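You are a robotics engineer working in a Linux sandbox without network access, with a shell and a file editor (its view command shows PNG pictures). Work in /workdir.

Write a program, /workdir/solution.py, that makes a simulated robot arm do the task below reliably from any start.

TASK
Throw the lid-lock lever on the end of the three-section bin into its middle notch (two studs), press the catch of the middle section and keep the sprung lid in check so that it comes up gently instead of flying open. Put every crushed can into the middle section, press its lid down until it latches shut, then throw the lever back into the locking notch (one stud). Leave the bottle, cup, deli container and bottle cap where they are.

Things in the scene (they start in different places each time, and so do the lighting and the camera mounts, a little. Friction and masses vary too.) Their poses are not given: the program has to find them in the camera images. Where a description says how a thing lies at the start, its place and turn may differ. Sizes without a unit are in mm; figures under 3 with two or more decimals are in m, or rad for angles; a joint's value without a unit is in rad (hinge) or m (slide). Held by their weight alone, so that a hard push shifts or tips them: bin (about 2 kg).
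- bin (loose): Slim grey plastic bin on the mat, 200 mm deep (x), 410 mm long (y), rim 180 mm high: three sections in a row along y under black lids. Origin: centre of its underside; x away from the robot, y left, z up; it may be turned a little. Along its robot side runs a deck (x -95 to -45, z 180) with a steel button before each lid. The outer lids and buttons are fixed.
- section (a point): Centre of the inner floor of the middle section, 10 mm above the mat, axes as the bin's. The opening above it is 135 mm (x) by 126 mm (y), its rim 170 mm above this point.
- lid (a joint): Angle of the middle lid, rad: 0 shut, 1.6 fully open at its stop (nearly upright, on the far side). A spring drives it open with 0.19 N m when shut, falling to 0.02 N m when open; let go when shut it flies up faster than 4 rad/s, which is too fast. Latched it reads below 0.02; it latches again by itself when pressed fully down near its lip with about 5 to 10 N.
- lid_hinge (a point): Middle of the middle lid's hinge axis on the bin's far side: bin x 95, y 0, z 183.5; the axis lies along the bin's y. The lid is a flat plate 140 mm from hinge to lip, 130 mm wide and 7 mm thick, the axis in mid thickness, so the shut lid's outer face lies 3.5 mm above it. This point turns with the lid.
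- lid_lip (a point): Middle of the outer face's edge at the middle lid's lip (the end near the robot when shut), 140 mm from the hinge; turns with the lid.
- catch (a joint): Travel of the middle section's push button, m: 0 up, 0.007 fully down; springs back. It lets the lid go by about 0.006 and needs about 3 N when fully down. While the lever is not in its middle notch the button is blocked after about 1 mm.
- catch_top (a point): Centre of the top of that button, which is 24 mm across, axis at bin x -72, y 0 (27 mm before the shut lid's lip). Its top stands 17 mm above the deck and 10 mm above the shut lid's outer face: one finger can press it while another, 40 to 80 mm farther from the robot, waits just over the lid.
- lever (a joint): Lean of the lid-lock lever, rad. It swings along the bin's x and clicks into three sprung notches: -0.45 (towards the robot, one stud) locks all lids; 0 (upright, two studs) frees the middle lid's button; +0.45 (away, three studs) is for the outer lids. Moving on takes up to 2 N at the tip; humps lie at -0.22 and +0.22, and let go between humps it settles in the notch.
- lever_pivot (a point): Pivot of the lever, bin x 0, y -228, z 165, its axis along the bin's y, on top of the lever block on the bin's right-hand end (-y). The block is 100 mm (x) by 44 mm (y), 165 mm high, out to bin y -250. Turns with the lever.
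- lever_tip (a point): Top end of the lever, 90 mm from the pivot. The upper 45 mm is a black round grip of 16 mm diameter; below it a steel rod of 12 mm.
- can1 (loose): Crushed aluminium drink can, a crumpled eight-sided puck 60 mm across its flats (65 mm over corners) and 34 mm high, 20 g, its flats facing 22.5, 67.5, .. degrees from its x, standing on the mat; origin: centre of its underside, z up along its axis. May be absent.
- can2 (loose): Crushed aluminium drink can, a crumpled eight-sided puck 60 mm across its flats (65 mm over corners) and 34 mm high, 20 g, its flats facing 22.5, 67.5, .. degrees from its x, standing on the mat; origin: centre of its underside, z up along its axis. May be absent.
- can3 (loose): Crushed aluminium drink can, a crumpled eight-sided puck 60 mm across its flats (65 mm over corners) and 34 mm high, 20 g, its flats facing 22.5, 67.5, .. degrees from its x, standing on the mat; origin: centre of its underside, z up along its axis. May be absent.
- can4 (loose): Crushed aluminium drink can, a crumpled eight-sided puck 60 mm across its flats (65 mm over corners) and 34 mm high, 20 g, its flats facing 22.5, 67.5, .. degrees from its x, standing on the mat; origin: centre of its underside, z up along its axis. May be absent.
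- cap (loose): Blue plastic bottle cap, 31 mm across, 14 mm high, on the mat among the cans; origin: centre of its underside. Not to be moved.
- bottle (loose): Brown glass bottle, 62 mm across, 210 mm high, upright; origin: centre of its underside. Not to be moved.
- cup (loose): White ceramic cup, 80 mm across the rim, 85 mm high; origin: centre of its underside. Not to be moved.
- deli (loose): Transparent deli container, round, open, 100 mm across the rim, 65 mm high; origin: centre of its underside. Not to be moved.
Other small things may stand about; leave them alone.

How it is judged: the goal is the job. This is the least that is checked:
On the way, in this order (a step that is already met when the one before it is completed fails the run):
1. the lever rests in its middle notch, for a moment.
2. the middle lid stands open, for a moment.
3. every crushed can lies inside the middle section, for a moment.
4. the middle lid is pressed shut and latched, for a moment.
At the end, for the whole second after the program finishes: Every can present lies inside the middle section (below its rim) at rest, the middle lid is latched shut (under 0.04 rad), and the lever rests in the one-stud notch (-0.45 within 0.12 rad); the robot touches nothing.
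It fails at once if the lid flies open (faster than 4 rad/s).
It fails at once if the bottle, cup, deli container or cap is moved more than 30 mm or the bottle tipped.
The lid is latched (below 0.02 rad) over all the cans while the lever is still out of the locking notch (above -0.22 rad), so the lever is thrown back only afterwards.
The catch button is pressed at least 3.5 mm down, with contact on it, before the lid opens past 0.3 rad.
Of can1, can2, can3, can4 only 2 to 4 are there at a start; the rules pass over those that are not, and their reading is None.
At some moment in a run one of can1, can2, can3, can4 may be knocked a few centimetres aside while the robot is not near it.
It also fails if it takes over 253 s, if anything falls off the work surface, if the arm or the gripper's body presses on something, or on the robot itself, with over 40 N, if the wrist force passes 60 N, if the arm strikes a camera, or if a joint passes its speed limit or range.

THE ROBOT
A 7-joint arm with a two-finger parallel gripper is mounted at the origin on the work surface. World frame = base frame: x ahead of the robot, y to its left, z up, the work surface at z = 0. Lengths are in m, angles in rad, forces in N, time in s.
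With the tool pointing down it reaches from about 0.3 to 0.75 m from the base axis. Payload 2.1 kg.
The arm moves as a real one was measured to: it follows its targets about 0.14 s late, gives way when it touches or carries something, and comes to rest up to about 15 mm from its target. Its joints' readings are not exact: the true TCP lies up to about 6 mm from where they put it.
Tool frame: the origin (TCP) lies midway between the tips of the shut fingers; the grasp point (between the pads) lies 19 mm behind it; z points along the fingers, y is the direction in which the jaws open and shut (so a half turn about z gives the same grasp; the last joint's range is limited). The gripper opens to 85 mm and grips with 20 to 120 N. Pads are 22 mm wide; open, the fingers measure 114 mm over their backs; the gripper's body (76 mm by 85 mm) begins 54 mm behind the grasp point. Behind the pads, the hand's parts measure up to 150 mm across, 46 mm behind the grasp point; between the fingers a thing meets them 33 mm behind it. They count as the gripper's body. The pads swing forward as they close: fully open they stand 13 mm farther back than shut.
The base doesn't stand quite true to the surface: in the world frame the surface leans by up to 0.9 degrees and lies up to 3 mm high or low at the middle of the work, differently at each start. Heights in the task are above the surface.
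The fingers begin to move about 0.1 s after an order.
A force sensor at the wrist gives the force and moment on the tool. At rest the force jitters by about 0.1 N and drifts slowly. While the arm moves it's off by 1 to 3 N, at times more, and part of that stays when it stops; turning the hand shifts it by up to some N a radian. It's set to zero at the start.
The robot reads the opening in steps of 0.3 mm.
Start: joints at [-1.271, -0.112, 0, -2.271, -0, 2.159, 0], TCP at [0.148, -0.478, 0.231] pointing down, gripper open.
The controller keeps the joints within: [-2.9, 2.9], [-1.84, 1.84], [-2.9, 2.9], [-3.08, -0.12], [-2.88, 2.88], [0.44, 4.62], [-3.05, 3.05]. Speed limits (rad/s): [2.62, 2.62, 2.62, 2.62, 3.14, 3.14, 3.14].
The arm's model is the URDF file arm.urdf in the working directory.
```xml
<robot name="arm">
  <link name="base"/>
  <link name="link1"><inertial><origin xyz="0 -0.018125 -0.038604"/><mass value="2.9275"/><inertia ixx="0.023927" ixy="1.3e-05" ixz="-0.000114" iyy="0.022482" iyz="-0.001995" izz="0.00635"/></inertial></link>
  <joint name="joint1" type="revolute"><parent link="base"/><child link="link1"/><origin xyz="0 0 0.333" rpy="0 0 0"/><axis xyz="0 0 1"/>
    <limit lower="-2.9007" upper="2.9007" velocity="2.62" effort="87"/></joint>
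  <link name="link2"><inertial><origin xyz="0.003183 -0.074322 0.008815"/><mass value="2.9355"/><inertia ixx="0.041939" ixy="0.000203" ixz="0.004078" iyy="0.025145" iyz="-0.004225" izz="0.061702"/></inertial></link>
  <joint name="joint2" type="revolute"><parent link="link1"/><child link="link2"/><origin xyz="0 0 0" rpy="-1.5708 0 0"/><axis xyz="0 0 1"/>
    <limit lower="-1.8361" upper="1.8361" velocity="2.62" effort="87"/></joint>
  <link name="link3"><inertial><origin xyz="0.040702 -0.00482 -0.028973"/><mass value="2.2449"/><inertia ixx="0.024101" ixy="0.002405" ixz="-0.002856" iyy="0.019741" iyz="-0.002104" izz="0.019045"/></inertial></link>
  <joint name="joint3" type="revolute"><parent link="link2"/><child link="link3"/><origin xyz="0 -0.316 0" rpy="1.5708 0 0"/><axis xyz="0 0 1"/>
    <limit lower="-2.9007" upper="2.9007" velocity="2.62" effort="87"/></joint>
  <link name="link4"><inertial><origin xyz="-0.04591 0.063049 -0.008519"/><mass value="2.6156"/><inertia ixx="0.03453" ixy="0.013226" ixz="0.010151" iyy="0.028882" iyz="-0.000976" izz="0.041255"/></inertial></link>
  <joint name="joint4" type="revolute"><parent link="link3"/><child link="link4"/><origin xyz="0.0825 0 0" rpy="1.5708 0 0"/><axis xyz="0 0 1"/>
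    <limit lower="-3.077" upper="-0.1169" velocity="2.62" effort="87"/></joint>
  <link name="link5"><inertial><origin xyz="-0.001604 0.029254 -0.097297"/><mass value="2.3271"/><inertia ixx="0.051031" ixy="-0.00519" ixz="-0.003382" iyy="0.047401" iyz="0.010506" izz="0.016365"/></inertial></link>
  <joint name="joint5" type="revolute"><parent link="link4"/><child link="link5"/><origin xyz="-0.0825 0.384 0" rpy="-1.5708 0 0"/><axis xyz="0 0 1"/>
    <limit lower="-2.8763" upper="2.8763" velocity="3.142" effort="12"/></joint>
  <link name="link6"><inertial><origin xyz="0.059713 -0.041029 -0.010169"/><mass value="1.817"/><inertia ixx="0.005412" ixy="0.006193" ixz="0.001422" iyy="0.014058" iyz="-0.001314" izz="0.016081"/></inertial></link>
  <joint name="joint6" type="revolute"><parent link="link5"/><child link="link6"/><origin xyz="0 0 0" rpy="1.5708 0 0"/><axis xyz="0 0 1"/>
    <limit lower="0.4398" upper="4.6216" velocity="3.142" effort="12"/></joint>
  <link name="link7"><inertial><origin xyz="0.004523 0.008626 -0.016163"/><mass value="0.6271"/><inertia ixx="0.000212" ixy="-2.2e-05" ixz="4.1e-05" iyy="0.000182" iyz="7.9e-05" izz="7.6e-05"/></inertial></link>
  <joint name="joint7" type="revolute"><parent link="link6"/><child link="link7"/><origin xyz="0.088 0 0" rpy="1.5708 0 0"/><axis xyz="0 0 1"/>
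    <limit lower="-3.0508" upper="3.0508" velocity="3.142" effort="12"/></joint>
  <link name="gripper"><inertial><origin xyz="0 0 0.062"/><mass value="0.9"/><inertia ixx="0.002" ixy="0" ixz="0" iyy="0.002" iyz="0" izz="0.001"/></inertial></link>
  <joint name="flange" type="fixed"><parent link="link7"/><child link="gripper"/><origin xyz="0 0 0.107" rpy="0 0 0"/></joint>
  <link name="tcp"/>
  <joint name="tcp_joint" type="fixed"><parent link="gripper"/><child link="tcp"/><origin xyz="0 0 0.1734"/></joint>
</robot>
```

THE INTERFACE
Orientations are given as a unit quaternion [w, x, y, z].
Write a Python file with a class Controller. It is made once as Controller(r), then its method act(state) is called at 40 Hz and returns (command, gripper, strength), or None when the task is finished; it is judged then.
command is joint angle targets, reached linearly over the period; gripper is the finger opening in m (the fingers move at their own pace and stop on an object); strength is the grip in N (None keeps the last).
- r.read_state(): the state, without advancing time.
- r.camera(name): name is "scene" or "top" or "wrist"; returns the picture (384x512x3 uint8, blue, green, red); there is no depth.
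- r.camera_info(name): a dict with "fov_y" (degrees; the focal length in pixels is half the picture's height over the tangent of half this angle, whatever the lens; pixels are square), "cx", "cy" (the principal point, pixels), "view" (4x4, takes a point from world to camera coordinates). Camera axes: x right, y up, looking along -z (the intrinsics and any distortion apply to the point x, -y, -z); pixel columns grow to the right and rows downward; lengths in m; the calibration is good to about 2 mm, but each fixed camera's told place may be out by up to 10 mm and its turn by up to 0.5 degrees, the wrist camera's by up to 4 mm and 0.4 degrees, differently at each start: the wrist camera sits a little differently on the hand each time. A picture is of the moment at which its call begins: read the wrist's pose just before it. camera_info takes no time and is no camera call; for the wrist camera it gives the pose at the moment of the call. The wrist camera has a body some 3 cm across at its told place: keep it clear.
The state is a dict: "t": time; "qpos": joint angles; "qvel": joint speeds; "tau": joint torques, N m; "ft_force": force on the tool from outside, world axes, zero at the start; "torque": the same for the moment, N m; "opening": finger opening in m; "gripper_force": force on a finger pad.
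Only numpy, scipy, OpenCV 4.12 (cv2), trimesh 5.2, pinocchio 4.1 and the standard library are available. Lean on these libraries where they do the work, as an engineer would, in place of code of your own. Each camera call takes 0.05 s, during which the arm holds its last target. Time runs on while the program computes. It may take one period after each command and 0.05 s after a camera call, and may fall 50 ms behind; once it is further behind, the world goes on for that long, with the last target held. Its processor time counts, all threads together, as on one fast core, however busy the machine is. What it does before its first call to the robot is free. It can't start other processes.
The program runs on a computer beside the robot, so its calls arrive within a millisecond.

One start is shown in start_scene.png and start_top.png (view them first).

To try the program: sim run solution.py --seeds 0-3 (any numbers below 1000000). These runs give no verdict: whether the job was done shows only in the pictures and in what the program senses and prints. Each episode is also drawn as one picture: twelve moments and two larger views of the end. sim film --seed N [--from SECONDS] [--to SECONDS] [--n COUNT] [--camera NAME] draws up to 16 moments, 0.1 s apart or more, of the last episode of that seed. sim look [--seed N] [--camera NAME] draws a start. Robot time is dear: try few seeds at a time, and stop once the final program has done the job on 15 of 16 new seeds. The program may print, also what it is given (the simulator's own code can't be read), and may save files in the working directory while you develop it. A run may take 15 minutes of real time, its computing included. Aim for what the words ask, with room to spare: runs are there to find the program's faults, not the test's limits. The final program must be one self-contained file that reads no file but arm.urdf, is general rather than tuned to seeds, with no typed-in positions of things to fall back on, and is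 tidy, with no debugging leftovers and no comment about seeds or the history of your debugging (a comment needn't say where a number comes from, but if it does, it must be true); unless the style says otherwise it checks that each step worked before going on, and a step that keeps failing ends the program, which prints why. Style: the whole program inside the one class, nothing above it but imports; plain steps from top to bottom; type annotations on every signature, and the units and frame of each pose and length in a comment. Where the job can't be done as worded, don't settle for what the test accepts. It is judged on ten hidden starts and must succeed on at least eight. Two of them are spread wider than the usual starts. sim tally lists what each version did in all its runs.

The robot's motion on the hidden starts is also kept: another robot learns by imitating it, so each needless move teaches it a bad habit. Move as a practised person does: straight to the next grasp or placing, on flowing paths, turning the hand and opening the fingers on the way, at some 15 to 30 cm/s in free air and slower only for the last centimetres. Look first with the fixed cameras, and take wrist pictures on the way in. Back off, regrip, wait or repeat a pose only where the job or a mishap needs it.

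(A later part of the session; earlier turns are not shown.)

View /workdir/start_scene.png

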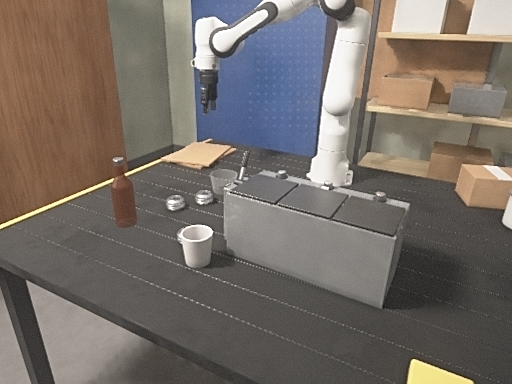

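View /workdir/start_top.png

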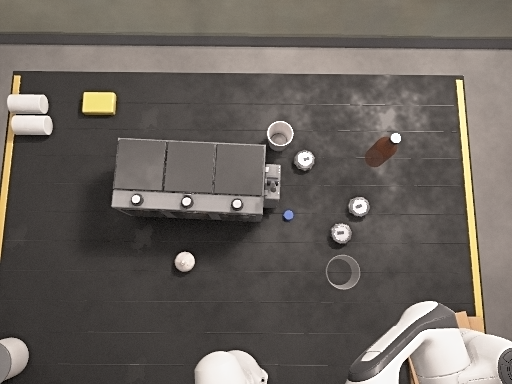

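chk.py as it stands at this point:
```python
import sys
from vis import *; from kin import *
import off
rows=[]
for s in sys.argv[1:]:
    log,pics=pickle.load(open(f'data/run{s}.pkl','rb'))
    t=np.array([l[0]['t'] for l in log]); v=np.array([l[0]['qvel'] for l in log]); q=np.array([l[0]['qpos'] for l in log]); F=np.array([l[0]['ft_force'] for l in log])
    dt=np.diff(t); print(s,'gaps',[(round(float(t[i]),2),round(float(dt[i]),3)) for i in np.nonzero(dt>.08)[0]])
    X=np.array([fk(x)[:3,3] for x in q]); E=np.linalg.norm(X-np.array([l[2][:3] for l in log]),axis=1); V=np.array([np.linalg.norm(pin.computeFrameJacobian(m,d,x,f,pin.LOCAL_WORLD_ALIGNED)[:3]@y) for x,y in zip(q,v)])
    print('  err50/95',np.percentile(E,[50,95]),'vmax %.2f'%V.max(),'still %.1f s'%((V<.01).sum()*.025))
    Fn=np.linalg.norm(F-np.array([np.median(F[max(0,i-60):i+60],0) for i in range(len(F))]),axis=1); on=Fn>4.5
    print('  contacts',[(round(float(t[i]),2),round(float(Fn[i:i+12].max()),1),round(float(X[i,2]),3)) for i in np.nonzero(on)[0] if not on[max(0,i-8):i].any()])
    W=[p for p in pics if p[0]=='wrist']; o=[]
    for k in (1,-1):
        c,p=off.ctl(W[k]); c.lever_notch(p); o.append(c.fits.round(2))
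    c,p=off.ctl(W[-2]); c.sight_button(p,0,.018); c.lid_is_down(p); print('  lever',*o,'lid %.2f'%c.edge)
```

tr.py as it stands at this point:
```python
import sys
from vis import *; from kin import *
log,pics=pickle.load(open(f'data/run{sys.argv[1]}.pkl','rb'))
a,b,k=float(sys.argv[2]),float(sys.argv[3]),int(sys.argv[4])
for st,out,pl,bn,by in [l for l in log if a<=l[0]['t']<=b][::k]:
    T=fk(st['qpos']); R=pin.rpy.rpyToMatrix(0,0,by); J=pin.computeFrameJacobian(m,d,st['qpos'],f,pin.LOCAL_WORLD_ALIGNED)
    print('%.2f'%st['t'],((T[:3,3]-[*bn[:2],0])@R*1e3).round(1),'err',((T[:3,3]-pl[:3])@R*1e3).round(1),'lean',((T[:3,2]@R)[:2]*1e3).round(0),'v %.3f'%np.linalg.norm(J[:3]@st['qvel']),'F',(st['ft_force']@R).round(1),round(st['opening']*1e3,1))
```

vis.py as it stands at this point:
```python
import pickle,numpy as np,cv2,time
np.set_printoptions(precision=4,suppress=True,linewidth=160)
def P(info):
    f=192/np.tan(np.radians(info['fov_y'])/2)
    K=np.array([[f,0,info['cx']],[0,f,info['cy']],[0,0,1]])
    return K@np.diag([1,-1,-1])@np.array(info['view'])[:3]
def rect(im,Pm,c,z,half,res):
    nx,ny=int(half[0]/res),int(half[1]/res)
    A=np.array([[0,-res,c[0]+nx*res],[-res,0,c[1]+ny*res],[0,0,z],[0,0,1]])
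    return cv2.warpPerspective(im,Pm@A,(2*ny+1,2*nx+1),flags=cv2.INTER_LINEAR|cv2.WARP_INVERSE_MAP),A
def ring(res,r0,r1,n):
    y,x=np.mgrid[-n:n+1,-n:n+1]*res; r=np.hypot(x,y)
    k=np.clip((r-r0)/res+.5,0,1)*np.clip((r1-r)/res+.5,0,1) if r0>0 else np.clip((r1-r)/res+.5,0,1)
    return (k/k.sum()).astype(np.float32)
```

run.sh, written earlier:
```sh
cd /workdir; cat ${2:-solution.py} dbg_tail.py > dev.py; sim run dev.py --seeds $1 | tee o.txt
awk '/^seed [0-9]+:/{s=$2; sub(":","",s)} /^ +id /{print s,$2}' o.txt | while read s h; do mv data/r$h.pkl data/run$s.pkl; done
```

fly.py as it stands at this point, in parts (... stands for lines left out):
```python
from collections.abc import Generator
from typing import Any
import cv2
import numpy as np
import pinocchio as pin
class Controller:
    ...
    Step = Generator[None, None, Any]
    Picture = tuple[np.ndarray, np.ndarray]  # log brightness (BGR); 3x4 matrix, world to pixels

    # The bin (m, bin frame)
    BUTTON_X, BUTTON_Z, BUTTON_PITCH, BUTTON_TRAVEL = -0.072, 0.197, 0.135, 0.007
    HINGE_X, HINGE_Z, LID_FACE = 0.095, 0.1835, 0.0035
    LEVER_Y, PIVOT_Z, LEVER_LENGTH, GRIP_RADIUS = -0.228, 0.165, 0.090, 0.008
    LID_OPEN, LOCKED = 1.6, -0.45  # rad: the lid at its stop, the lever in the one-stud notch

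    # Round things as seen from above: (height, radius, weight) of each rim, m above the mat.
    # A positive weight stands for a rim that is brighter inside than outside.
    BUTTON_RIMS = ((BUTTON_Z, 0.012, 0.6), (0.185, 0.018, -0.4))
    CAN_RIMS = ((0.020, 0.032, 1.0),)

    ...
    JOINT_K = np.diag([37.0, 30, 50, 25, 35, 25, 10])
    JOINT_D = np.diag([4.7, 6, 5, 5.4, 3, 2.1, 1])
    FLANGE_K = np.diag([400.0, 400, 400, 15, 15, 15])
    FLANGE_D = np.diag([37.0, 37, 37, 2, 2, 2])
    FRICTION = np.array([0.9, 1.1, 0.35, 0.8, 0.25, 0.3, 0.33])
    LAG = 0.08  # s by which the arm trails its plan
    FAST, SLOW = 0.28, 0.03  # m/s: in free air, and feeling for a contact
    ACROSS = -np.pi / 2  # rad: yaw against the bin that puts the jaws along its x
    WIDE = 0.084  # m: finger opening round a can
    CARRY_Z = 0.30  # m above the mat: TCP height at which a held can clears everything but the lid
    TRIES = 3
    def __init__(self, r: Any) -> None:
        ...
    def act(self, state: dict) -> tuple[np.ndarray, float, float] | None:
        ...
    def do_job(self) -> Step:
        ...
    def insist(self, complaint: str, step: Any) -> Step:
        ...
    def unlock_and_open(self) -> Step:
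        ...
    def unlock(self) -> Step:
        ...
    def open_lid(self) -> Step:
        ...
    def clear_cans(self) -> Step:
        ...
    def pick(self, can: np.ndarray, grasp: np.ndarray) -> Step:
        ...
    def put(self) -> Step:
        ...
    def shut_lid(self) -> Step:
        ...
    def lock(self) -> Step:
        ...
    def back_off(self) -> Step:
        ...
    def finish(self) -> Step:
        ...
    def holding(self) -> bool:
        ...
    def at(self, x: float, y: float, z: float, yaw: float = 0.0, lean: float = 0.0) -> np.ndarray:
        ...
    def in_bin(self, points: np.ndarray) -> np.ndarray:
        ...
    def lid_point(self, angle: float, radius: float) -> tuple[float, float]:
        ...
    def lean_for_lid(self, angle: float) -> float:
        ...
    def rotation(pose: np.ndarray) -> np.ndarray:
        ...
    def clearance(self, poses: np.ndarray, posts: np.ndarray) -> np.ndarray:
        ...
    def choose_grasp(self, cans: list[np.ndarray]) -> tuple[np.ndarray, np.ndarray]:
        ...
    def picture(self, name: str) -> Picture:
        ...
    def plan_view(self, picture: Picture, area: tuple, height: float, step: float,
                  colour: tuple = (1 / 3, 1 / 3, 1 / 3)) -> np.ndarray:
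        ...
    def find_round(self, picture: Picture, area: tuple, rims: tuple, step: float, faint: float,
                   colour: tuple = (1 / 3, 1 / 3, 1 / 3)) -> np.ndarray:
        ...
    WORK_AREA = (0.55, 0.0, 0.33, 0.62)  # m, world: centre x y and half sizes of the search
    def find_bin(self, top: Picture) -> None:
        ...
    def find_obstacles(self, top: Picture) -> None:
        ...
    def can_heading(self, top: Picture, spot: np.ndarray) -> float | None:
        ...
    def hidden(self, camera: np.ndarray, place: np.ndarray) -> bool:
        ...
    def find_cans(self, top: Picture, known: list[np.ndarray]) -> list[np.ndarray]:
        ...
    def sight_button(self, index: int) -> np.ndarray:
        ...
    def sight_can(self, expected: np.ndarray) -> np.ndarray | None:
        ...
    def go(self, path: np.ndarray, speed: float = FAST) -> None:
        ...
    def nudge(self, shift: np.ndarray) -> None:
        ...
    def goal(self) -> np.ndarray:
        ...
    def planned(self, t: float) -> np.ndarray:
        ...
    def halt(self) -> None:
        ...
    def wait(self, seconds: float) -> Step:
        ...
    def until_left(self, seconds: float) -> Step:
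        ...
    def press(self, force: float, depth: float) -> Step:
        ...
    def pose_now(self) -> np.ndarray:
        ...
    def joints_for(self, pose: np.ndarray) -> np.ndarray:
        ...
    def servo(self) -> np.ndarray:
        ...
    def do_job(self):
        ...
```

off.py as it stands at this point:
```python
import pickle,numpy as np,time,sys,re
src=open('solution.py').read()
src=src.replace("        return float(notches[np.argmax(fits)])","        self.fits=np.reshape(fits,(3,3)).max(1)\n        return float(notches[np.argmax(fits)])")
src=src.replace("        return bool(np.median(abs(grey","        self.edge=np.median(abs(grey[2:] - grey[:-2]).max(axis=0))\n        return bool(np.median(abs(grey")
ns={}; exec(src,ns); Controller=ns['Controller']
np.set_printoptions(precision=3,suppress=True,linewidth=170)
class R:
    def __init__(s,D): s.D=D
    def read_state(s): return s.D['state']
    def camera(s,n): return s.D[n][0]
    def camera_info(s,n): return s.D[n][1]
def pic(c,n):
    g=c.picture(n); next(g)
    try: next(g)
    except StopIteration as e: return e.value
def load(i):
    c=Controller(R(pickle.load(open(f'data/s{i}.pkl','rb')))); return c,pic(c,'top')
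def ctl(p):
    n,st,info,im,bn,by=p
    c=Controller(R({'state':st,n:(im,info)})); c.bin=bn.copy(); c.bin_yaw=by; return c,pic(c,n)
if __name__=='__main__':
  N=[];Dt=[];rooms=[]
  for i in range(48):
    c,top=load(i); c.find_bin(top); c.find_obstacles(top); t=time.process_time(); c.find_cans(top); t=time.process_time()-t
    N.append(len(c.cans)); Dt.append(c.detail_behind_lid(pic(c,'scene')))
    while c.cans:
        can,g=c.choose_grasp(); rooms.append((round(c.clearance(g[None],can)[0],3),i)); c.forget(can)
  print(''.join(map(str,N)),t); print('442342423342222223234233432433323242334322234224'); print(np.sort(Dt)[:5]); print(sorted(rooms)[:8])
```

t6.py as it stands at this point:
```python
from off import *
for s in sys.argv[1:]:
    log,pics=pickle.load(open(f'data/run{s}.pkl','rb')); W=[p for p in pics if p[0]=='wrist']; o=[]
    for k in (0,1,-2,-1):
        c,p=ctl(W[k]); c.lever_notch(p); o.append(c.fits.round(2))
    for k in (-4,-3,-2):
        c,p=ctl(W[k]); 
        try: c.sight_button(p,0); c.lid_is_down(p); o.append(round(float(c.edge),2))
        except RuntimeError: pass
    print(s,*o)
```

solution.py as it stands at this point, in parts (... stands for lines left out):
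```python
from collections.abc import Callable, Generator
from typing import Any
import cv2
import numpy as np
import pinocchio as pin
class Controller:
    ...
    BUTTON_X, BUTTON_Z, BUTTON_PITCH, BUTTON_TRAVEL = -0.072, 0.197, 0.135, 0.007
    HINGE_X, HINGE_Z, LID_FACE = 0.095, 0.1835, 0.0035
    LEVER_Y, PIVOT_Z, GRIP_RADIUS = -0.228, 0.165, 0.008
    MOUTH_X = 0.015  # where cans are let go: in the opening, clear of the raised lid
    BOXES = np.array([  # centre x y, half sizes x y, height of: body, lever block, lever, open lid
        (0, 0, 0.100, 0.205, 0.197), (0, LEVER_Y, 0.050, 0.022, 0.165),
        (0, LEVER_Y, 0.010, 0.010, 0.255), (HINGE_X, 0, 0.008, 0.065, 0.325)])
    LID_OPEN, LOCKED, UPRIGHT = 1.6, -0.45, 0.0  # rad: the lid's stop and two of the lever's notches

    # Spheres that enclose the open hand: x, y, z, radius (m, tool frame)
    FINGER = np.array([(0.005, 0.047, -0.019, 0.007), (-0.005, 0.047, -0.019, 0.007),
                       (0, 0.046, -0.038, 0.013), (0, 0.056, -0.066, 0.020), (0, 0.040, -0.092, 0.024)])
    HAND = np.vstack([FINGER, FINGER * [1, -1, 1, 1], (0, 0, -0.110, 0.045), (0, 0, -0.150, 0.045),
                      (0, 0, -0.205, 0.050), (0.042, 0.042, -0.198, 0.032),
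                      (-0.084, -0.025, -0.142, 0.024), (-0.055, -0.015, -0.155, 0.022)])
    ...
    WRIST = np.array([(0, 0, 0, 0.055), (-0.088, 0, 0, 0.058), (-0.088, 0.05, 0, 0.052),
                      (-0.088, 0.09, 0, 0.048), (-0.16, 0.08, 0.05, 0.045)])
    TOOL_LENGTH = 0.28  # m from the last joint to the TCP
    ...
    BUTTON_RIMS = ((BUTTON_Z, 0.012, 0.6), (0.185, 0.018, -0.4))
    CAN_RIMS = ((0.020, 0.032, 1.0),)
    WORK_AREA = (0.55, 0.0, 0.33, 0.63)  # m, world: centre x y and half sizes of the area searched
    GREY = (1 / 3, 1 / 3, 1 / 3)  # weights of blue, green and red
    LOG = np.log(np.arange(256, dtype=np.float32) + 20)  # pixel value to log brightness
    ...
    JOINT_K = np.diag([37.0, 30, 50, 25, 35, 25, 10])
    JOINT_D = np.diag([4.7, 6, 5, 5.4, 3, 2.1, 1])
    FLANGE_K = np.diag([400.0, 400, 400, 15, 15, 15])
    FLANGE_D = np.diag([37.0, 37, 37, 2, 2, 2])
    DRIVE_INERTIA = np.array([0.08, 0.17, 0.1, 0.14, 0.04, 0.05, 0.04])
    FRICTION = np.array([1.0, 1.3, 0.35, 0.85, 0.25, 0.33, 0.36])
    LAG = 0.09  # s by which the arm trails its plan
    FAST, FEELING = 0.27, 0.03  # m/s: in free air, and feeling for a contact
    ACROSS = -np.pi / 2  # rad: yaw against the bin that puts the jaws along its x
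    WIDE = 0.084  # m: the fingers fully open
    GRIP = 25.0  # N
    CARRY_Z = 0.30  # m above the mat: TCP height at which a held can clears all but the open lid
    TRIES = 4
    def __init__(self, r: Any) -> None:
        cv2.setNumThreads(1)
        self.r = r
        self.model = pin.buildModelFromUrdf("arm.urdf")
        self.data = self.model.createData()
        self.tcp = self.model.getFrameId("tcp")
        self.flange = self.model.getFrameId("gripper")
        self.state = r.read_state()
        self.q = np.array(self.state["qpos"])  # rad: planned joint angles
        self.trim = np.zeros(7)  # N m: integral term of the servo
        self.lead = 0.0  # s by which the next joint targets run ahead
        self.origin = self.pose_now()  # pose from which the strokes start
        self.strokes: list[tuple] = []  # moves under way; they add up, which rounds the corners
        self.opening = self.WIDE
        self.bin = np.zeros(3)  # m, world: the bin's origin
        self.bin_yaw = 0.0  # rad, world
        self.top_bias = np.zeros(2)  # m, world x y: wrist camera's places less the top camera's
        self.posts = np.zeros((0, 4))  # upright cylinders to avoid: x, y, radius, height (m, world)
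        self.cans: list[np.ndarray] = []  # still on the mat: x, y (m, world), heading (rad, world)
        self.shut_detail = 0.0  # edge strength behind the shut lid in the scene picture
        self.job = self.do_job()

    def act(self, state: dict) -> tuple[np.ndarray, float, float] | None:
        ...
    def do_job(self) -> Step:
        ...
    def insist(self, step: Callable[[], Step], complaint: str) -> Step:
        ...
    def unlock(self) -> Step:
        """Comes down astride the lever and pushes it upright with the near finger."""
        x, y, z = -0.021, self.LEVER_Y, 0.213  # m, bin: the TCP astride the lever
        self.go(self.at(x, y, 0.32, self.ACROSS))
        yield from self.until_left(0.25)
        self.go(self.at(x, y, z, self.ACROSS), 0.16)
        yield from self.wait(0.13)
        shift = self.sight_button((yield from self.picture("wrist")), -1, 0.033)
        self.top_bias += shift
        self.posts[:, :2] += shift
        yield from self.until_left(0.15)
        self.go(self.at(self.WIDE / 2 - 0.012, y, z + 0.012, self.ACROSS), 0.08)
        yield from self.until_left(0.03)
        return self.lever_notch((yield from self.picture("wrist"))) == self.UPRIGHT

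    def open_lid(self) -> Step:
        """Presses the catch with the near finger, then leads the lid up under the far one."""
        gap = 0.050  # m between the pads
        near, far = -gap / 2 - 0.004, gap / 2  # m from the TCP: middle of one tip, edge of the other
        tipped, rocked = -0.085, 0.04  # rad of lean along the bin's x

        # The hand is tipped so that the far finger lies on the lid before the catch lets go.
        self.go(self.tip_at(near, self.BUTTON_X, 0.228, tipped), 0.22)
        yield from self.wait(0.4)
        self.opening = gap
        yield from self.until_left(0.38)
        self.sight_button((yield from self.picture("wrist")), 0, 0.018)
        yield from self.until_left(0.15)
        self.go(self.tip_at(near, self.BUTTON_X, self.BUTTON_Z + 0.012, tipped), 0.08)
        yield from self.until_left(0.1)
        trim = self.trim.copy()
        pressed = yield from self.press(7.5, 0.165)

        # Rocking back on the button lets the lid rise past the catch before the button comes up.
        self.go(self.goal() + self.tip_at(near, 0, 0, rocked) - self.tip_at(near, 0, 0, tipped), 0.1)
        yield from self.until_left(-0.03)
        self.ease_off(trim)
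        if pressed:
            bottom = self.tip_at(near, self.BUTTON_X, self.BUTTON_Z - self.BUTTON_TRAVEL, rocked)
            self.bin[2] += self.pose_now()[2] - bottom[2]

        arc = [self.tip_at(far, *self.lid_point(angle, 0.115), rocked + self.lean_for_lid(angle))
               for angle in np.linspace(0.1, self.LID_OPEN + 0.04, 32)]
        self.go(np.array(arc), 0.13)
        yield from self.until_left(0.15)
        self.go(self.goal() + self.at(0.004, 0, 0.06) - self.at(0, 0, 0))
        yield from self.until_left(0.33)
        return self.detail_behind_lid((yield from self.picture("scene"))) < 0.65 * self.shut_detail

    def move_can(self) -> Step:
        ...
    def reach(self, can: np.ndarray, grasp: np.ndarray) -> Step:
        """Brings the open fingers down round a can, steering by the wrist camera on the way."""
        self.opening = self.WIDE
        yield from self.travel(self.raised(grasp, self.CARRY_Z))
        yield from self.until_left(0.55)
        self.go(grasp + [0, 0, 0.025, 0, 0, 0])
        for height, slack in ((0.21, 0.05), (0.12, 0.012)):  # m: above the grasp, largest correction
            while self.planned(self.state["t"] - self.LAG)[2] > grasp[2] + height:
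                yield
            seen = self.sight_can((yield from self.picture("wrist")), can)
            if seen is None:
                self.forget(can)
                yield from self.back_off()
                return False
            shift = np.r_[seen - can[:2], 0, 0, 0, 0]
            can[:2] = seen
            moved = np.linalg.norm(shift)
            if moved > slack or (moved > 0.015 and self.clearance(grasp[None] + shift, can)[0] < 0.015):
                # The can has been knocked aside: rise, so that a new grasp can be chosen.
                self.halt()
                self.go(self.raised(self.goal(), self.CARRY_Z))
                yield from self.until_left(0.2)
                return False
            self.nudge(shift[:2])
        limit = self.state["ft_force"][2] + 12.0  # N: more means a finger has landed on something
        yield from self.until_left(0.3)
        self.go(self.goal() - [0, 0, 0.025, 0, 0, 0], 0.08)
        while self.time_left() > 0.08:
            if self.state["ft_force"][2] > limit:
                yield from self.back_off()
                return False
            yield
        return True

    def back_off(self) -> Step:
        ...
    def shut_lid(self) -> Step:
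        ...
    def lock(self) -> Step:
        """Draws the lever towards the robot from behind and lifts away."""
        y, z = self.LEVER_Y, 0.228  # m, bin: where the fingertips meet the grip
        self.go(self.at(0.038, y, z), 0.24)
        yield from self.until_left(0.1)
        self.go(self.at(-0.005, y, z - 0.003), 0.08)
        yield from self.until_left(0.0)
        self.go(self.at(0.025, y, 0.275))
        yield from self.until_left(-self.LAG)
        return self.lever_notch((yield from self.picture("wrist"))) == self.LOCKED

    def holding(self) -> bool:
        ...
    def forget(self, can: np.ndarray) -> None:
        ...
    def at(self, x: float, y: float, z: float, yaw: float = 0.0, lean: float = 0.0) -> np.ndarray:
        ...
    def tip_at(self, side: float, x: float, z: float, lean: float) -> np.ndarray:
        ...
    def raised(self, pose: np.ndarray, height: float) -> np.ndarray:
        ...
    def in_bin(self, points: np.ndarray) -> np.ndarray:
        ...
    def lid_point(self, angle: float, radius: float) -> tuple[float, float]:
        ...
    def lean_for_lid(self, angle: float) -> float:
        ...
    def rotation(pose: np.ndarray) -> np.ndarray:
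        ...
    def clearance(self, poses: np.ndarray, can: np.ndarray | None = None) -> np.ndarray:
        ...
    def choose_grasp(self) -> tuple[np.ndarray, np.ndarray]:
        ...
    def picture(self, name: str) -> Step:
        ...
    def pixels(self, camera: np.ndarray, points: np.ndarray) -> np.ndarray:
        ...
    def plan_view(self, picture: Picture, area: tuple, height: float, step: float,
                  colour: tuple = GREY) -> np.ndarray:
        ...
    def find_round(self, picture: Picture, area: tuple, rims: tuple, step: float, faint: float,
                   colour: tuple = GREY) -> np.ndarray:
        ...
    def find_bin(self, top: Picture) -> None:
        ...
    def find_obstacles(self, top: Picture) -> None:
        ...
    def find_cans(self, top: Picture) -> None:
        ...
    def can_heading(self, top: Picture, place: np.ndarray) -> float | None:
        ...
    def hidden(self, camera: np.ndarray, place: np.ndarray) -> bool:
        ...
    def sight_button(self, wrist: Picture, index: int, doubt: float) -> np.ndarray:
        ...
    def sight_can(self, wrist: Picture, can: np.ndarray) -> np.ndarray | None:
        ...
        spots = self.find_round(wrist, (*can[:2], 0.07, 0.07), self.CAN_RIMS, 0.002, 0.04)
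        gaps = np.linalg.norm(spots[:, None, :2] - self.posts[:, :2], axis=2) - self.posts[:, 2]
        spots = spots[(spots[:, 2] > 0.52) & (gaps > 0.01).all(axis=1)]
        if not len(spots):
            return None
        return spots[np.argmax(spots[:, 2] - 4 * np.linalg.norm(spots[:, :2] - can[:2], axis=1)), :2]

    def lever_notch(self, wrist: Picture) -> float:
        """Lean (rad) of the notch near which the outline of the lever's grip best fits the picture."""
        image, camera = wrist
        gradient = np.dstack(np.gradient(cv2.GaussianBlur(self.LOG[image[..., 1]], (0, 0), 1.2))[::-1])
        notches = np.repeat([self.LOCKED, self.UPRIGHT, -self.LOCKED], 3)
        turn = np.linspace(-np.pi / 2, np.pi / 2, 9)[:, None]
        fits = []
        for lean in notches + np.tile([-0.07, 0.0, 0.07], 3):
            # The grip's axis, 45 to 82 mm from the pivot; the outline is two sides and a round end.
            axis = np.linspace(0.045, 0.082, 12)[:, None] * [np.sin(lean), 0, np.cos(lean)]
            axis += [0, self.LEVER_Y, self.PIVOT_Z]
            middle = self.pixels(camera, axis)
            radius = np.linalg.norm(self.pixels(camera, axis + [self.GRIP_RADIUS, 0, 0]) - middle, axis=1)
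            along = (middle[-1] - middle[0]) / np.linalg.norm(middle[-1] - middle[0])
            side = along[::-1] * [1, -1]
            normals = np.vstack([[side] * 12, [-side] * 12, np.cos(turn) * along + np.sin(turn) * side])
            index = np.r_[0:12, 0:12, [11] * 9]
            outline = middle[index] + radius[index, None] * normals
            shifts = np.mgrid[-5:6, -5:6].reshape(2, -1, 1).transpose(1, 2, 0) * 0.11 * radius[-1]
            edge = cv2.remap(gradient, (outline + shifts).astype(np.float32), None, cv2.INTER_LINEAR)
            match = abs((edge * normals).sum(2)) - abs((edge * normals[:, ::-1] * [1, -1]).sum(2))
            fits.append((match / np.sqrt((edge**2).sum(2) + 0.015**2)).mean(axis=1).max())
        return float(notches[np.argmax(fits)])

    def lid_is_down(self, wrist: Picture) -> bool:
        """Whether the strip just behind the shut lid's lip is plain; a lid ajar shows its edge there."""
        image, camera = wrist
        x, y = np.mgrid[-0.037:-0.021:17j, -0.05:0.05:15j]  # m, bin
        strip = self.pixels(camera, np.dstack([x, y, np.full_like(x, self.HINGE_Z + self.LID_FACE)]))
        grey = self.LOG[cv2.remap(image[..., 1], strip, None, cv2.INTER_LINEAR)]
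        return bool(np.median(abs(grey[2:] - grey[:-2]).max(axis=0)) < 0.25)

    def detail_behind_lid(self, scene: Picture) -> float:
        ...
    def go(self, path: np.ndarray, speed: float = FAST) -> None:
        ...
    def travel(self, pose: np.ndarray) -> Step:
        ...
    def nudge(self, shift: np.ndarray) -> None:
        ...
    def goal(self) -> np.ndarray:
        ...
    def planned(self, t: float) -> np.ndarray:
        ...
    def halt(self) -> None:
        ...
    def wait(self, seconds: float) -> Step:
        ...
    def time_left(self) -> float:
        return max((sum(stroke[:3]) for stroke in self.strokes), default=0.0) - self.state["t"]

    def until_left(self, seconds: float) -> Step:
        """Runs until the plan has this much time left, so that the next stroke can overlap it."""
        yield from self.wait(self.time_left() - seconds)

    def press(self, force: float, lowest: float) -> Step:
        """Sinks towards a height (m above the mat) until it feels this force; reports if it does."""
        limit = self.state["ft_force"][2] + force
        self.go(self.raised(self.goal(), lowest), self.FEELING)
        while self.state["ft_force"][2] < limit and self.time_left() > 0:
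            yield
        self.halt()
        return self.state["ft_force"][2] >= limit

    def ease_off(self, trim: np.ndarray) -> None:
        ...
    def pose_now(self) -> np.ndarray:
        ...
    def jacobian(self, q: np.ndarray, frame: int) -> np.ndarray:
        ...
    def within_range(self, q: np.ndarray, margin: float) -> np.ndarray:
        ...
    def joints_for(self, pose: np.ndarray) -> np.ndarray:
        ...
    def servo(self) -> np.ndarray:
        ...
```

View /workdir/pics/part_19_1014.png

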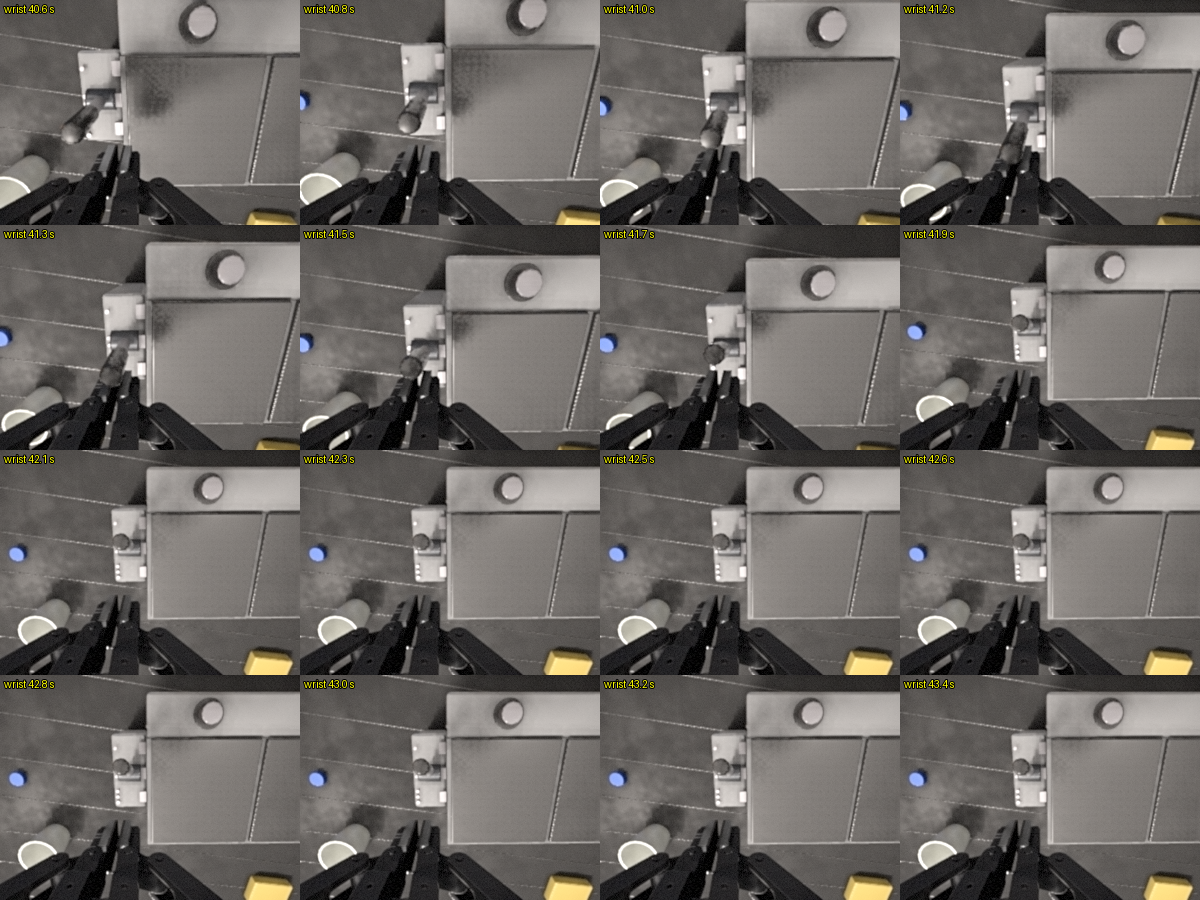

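```bash
cd /workdir; python3 - <<'E'
s=open('solution.py').read()
def rep(a,b):
    global s
    assert a in s,a
    s=s.replace(a,b)
rep('''        x, y, z = -0.021, self.LEVER_Y, 0.213  # m, bin: the TCP astride the lever
''','''        self.opening = self.WIDE
        x, y, z = -0.021, self.LEVER_Y, 0.213  # m, bin: the TCP astride the lever
''')
rep('''        self.go(self.at(self.WIDE / 2 - 0.012, y, z + 0.012, self.ACROSS), 0.08)
        yield from self.until_left(0.03)
        return self.lever_notch((yield from self.picture("wrist"))) == self.UPRIGHT
''','''        yield from self.push(self.at(self.WIDE / 2 - 0.010, y, z + 0.012, self.ACROSS))
        return abs(self.lever_lean((yield from self.picture("wrist")))) < 0.15
''')
rep('''        return self.detail_behind_lid((yield from self.picture("scene"))) < 0.65 * self.shut_detail
''','''        if self.detail_behind_lid((yield from self.picture("scene"))) < 0.65 * self.shut_detail:
            return True
        yield from self.unlock()  # the button stays blocked unless the lever is right in its notch
        return False
''')
rep('''        self.go(self.at(-0.005, y, z - 0.003), 0.08)
        yield from self.until_left(0.0)
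        self.go(self.at(0.025, y, 0.275))
        yield from self.until_left(-self.LAG)
        return self.lever_notch((yield from self.picture("wrist"))) == self.LOCKED
''','''        yield from self.push(self.at(-0.013, y, z - 0.005))
        self.go(self.at(0.025, y, 0.275))
        yield from self.until_left(-self.LAG)
        return self.lever_lean((yield from self.picture("wrist"))) < self.LOCKED + 0.08
''')
rep("    LID_OPEN, LOCKED, UPRIGHT = 1.6, -0.45, 0.0  # rad: the lid's stop and two of the lever's notches","    LID_OPEN, LOCKED = 1.6, -0.45  # rad: the lid at its stop, the lever in the one-stud notch")
rep('''    def press(''','''    def push(self, pose: np.ndarray) -> Step:
        """Moves slowly to a pose against a resistance, until the hand itself has got there."""
        way = (pose - self.goal())[:2] / np.linalg.norm((pose - self.goal())[:2])
        self.go(pose, 0.08)
        yield from self.until_left(0.03)
        while way @ (pose - self.pose_now())[:2] > 0.003 and self.time_left() > -0.7:
            yield

    def press(''')
rep('''        return max((sum(stroke[:3]) for stroke in self.strokes), default=0.0) - self.state["t"]''','''        return max((sum(stroke[:3]) for stroke in self.strokes), default=0.0) - self.state["t"]''')
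rep('''        while way @ (pose - self.pose_now())[:2] > 0.003 and self.time_left() > -0.7:''','''        end = self.state["t"] + 0.7
        while way @ (pose - self.pose_now())[:2] > 0.003 and self.state["t"] < end:''')
a=s.index('    def lever_notch('); b=s.index('    def lid_is_down(')
s=s[:a]+'''    def lever_lean(self, wrist: Picture) -> float:
        """The lean (rad) at which the outline of the lever's grip best fits a wrist picture."""
        image, camera = wrist
        gradient = np.dstack(np.gradient(cv2.GaussianBlur(self.LOG[image[..., 1]], (0, 0), 1.2))[::-1])
        leans = np.linspace(-0.54, 0.54, 25)
        turn = np.linspace(-np.pi / 2, np.pi / 2, 9)[:, None]
        index = np.r_[0:12, 0:12, [11] * 9]
        shifts = np.mgrid[-4:5, -4:5].reshape(2, -1, 1).transpose(1, 2, 0) * 0.11  # in grip radii
        fits = []
        for lean in leans:
            # The grip's axis, 45 to 82 mm from the pivot; the outline is two sides and a round end.
            axis = np.linspace(0.045, 0.082, 12)[:, None] * [np.sin(lean), 0, np.cos(lean)]
            axis += [0, self.LEVER_Y, self.PIVOT_Z]
            middle = self.pixels(camera, axis)
            radius = np.linalg.norm(self.pixels(camera, axis + [self.GRIP_RADIUS, 0, 0]) - middle, axis=1)
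            length = np.linalg.norm(middle[-1] - middle[0]) + 1e-6  # pixels
            along = (middle[-1] - middle[0]) / length
            side = along[::-1] * [1, -1]
            normals = np.vstack([[side] * 12, [-side] * 12, np.cos(turn) * along + np.sin(turn) * side])
            outline = middle[index] + radius[index, None] * normals + shifts * radius[-1]
            edge = cv2.remap(gradient, outline.astype(np.float32), None, cv2.INTER_LINEAR)
            match = abs((edge * normals).sum(2)) - abs((edge * normals[:, ::-1] * [1, -1]).sum(2))
            match /= np.sqrt((edge**2).sum(2) + 0.015**2)
            share = np.r_[[length / 12] * 24, [np.pi * radius[-1] / 9] * 9]  # pixels of outline
            fits.append((match @ share).max() / (share.sum() + 2 * radius[-1]))
        return float(leans[np.argmax(fits)])

'''+s[b:]
open('solution.py','w').write(s)
s=open('off.py').read()
s=s.replace('''"        return float(notches[np.argmax(fits)])","        self.fits=np.reshape(fits,(3,3)).max(1)\\n        return float(notches[np.argmax(fits)])"''','''"        return float(leans[np.argmax(fits)])","        k=np.argmax(fits); self.fits=np.array([leans[k],fits[k],np.array(fits)[abs(leans-leans[k])>.14].max()])\\n        return float(leans[np.argmax(fits)])"''')
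open('off.py','w').write(s)
E
sed -i 's/lever_notch/lever_lean/' chk.py dry.py; cat > t6.py <<'E'
from off import *
for s in sys.argv[1:]:
    log,pics=pickle.load(open(f'data/run{s}.pkl','rb')); W=[p for p in pics if p[0]=='wrist']; o=[]
    for k in (0,1,-2,-1):
        c,p=ctl(W[k]); t=time.process_time(); c.lever_lean(p); o.append(c.fits.round(2))
    print(s,*o,round(time.process_time()-t,3))
E
python3 t6.py 7 22 39 36 32 16 4 3 1014
```

```text
7 [-0.45  0.55  0.24] [-0.14  0.56  0.24] [0.   0.57 0.27] [-0.45  0.5   0.3 ] 0.019
22 [-0.4   0.5   0.37] [-0.09  0.6   0.25] [0.05 0.58 0.33] [-0.4   0.43  0.31] 0.015
39 [-0.36  0.52  0.34] [-0.04  0.47  0.36] [0.   0.47 0.2 ] [-0.4   0.54  0.44] 0.014
36 [-0.45  0.59  0.28] [-0.09  0.51  0.26] [-0.54  0.    0.  ] [-0.4   0.46  0.43] 0.017
32 [-0.04  0.41  0.34] [-0.09  0.49  0.24] [-0.54  0.    0.  ] [-0.5   0.56  0.46] 0.015
16 [-0.4   0.58  0.28] [-0.09  0.53  0.24] [-0.54  0.    0.  ] [-0.4   0.6   0.37] 0.013
4 [-0.4   0.62  0.21] [-0.14  0.55  0.28] [-0.54  0.    0.  ] [-0.45  0.53  0.44] 0.015
3 [-0.54  0.59  0.36] [-0.45  0.53  0.25] [-0.54  0.    0.  ] [-0.4   0.53  0.37] 0.018
1014 [-0.36  0.49  0.19] [-0.09  0.58  0.24] [-0.32  0.37  0.26] [-0.5   0.4   0.39] 0.019
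```

```bash
cd /workdir; python3 - <<'E'
s=open('solution.py').read()
s=s.replace("        self.go(self.at(0.025, y, 0.275))\n","        self.go(self.at(0.02, y + 0.045, 0.265))  # a little to the left, for a side view of the lever\n")
open('solution.py','w').write(s)
E
for s in 1014 1005 1011; do bash run.sh $s | grep -E 'seed.*ran|peaks|RETRY|Stopped|Trace'; done; python3 chk.py 1014 1005 1011; python3 tr.py 1014 3.9 5.0 3;  python3 tr.py 1014 41 42.6 3; python3 -c "
from vis import *
r=[]
for s in (1014,1005,1011):
    W=[p for p in pickle.load(open(f'data/run{s}.pkl','rb'))[1] if p[0]=='wrist']; r.append(np.vstack([W[1][3],W[-1][3]]))
cv2.imwrite('m.png',np.hstack(r))"
```

View /workdir/m.png

```text
seed 1014: ran (43.79 s, 0.29 s of it while the program computed)
  peaks (forces smoothed over 0.04 s; joint_speed as a share of its limit): {'wrist_N': 14.45, 'joint_speed': 0.39}
seed 1005: ran (32.21 s, 0.21 s of it while the program computed)
  peaks (forces smoothed over 0.04 s; joint_speed as a share of its limit): {'wrist_N': 15.12, 'joint_speed': 0.61}
seed 1011: ran (34.57 s, 0.22 s of it while the program computed)
  peaks (forces smoothed over 0.04 s; joint_speed as a share of its limit): {'wrist_N': 15.03, 'joint_speed': 0.6}
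1014 gaps [(0.03, 0.317)]
  err50/95 [0.001 0.006] vmax 0.33 still 3.3 s
  contacts [(4.17, 5.7, 0.217), (4.57, 4.7, 0.227), (7.24, 9.5, 0.184), (22.54, 22.9, 0.005), (30.67, 28.3, 0.005), (38.69, 9.4, 0.182), (41.24, 5.3, 0.222)]
  lever [0.   0.56 0.27] [-0.45  0.51  0.2 ] lid 0.07
1005 gaps [(0.03, 0.283)]
  err50/95 [0.001 0.006] vmax 0.33 still 2.7 s
  contacts [(3.43, 5.1, 0.217), (6.41, 12.2, 0.187), (27.16, 8.8, 0.186), (29.68, 4.8, 0.227)]
  lever [0.   0.47 0.25] [-0.5   0.48  0.28] lid 0.05
1011 gaps [(0.03, 0.292)]
  err50/95 [0.001 0.005] vmax 0.33 still 2.7 s
  contacts [(4.02, 6.2, 0.218), (6.94, 11.6, 0.19), (29.57, 8.5, 0.188)]
  lever [-0.04  0.46  0.21] [-0.4   0.44  0.16] lid 0.05
3.92 [ -18.5 -227.3  213.8] err [-0.4  0.7  0. ] lean [1. 0.] v 0.067 F [-1.  -0.2 -0.7] 83.9
3.99 [ -12.9 -227.5  215. ] err [-0.5  0.5  0. ] lean [ 2. -0.] v 0.079 F [-0.4  0.2 -0.4] 83.9
4.07 [  -7.2 -227.6  216.4] err [-0.6  0.4  0.1] lean [ 2. -0.] v 0.066 F [-1.7  0.1  0.3] 83.9
4.14 [  -5.1 -227.7  216.8] err [-4.4  0.3 -0.8] lean [-9.  0.] v 0.020 F [-4.5  0.6  1.2] 83.9
4.22 [  -2.5 -227.7  217.9] err [-7.6  0.3 -1. ] lean [-17.   0.] v 0.057 F [-5.3  0.8  2.5] 83.9
4.29 [   2.8 -227.9  220.5] err [-8.2  0.1  0.3] lean [-16.   0.] v 0.098 F [-4.5  1.4  2.9] 83.9
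4.37 [  10.4 -228.   223.8] err [-6.4  0.   2.3] lean [-9.  0.] v 0.120 F [-2.2  1.8  2.6] 83.9
4.44 [  19.3 -228.1  226.4] err [-3.4 -0.1  3.6] lean [ 0. -0.] v 0.122 F [-1.   0.6  0.6] 83.9
4.52 [  28.  -228.3  227.6] err [-0.4 -0.3  3.4] lean [ 7. -0.] v 0.105 F [ 0.6 -0.7  0.8] 83.9
4.64 [  32.4 -228.4  226.6] err [ 0.4 -0.4  1.6] lean [ 2. -0.] v 0.007 F [-1.9  0.1  2.4] 83.9
4.72 [  32.4 -228.4  226.4] err [ 0.4 -0.4  1.4] lean [ 1. -0.] v 0.001 F [-2.1  0.1  1.3] 83.9
4.79 [  32.3 -227.9  226.3] err [ 0.7 -0.9  1.4] lean [ 1. -0.] v 0.021 F [-1.8 -2.2  0.7] 83.9
4.87 [  31.3 -224.1  225.4] err [ 1.4 -2.4  0.4] lean [-1. -0.] v 0.093 F [-0.6 -3.   0.2] 83.9
4.94 [  28.8 -214.7  223.7] err [ 2.5 -3.8 -1.1] lean [-5. -0.] v 0.173 F [ 0.9 -1.5  0.7] 83.9
41.02 [  29.4 -228.2  223.5] err [ 0.2 -0.2 -0.4] lean [-2. -0.] v 0.069 F [ 0.4  2.  -0.3] 5.0
41.09 [  24.3 -228.1  222.5] err [ 1.  -0.1 -0.8] lean [-2. -0.] v 0.071 F [ 0.6  2.5 -0.4] 5.0
41.17 [  18.8 -228.   221.6] err [ 1.5 -0.  -1.1] lean [-3. -0.] v 0.075 F [ 0.2  2.3 -0.3] 5.0
41.24 [  15.5 -228.   221.7] err [ 4.2  0.  -0.4] lean [ 5. -1.] v 0.019 F [ 4.8  2.1 -2.7] 5.0
41.32 [  13.6 -228.   222.1] err [8.2 0.  0.5] lean [16. -1.] v 0.038 F [ 5.3  1.6 -1.7] 5.0
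41.39 [   8.9 -228.   221.8] err [9.5 0.  0.8] lean [18. -1.] v 0.078 F [3.9 2.  1.6] 5.0
41.47 [   2.2 -228.   221.9] err [ 8.8 -0.   1.5] lean [15. -1.] v 0.100 F [ 3.   1.6 -0. ] 5.0
41.54 [  -5.  -227.9  221.1] err [6.7 0.1 1.2] lean [10. -1.] v 0.084 F [ 0.4  2.1 -0.3] 5.0
41.62 [  -9.9 -227.8  219.7] err [ 3.1  0.2 -0.1] lean [ 5. -1.] v 0.055 F [-0.1  2.5  0.1] 5.0
41.69 [ -11.3 -227.8  219.2] err [ 1.7  0.2 -0.6] lean [ 3. -1.] v 0.002 F [3.7 2.  1. ] 5.0
41.77 [ -11.2 -227.8  219.3] err [ 1.7  0.1 -0.5] lean [ 3. -0.] v 0.007 F [2.9 1.7 0. ] 5.0
41.84 [ -11.1 -227.1  220.6] err [ 0.8 -0.6 -0.6] lean [ 1. -0.] v 0.041 F [ 0.8  0.2 -0.8] 5.0
41.92 [ -10.9 -223.3  224.7] err [-2.5 -1.6 -0.9] lean [-6.  0.] v 0.118 F [-1.  -0.2 -1.2] 5.0
41.99 [  -7.5 -215.5  232.7] err [-5.3 -2.2 -0.9] lean [-10.   0.] v 0.194 F [-0.9  0.9 -1.9] 5.0
42.07 [  -1.1 -205.1  243. ] err [-6.6 -2.3 -0.4] lean [-10.   0.] v 0.222 F [1.2 1.8 0.4] 5.0
42.14 [   5.8 -194.8  252.8] err [-6.8 -1.8  0.3] lean [-8.  0.] v 0.190 F [0.6 3.6 1.3] 5.0
42.22 [  11.3 -187.2  259.5] err [-6.3 -0.8  0.9] lean [-6.  0.] v 0.117 F [1.  3.8 0.8] 5.0
42.29 [  14.4 -183.2  262.5] err [-5.2  0.2  1.1] lean [-5.  0.] v 0.042 F [0.5 3.1 0.5] 5.0
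42.37 [  15.6 -182.4  262.7] err [-4.4  0.6  0.9] lean [-4.  0.] v 0.006 F [0.5 2.5 0.2] 5.0
```

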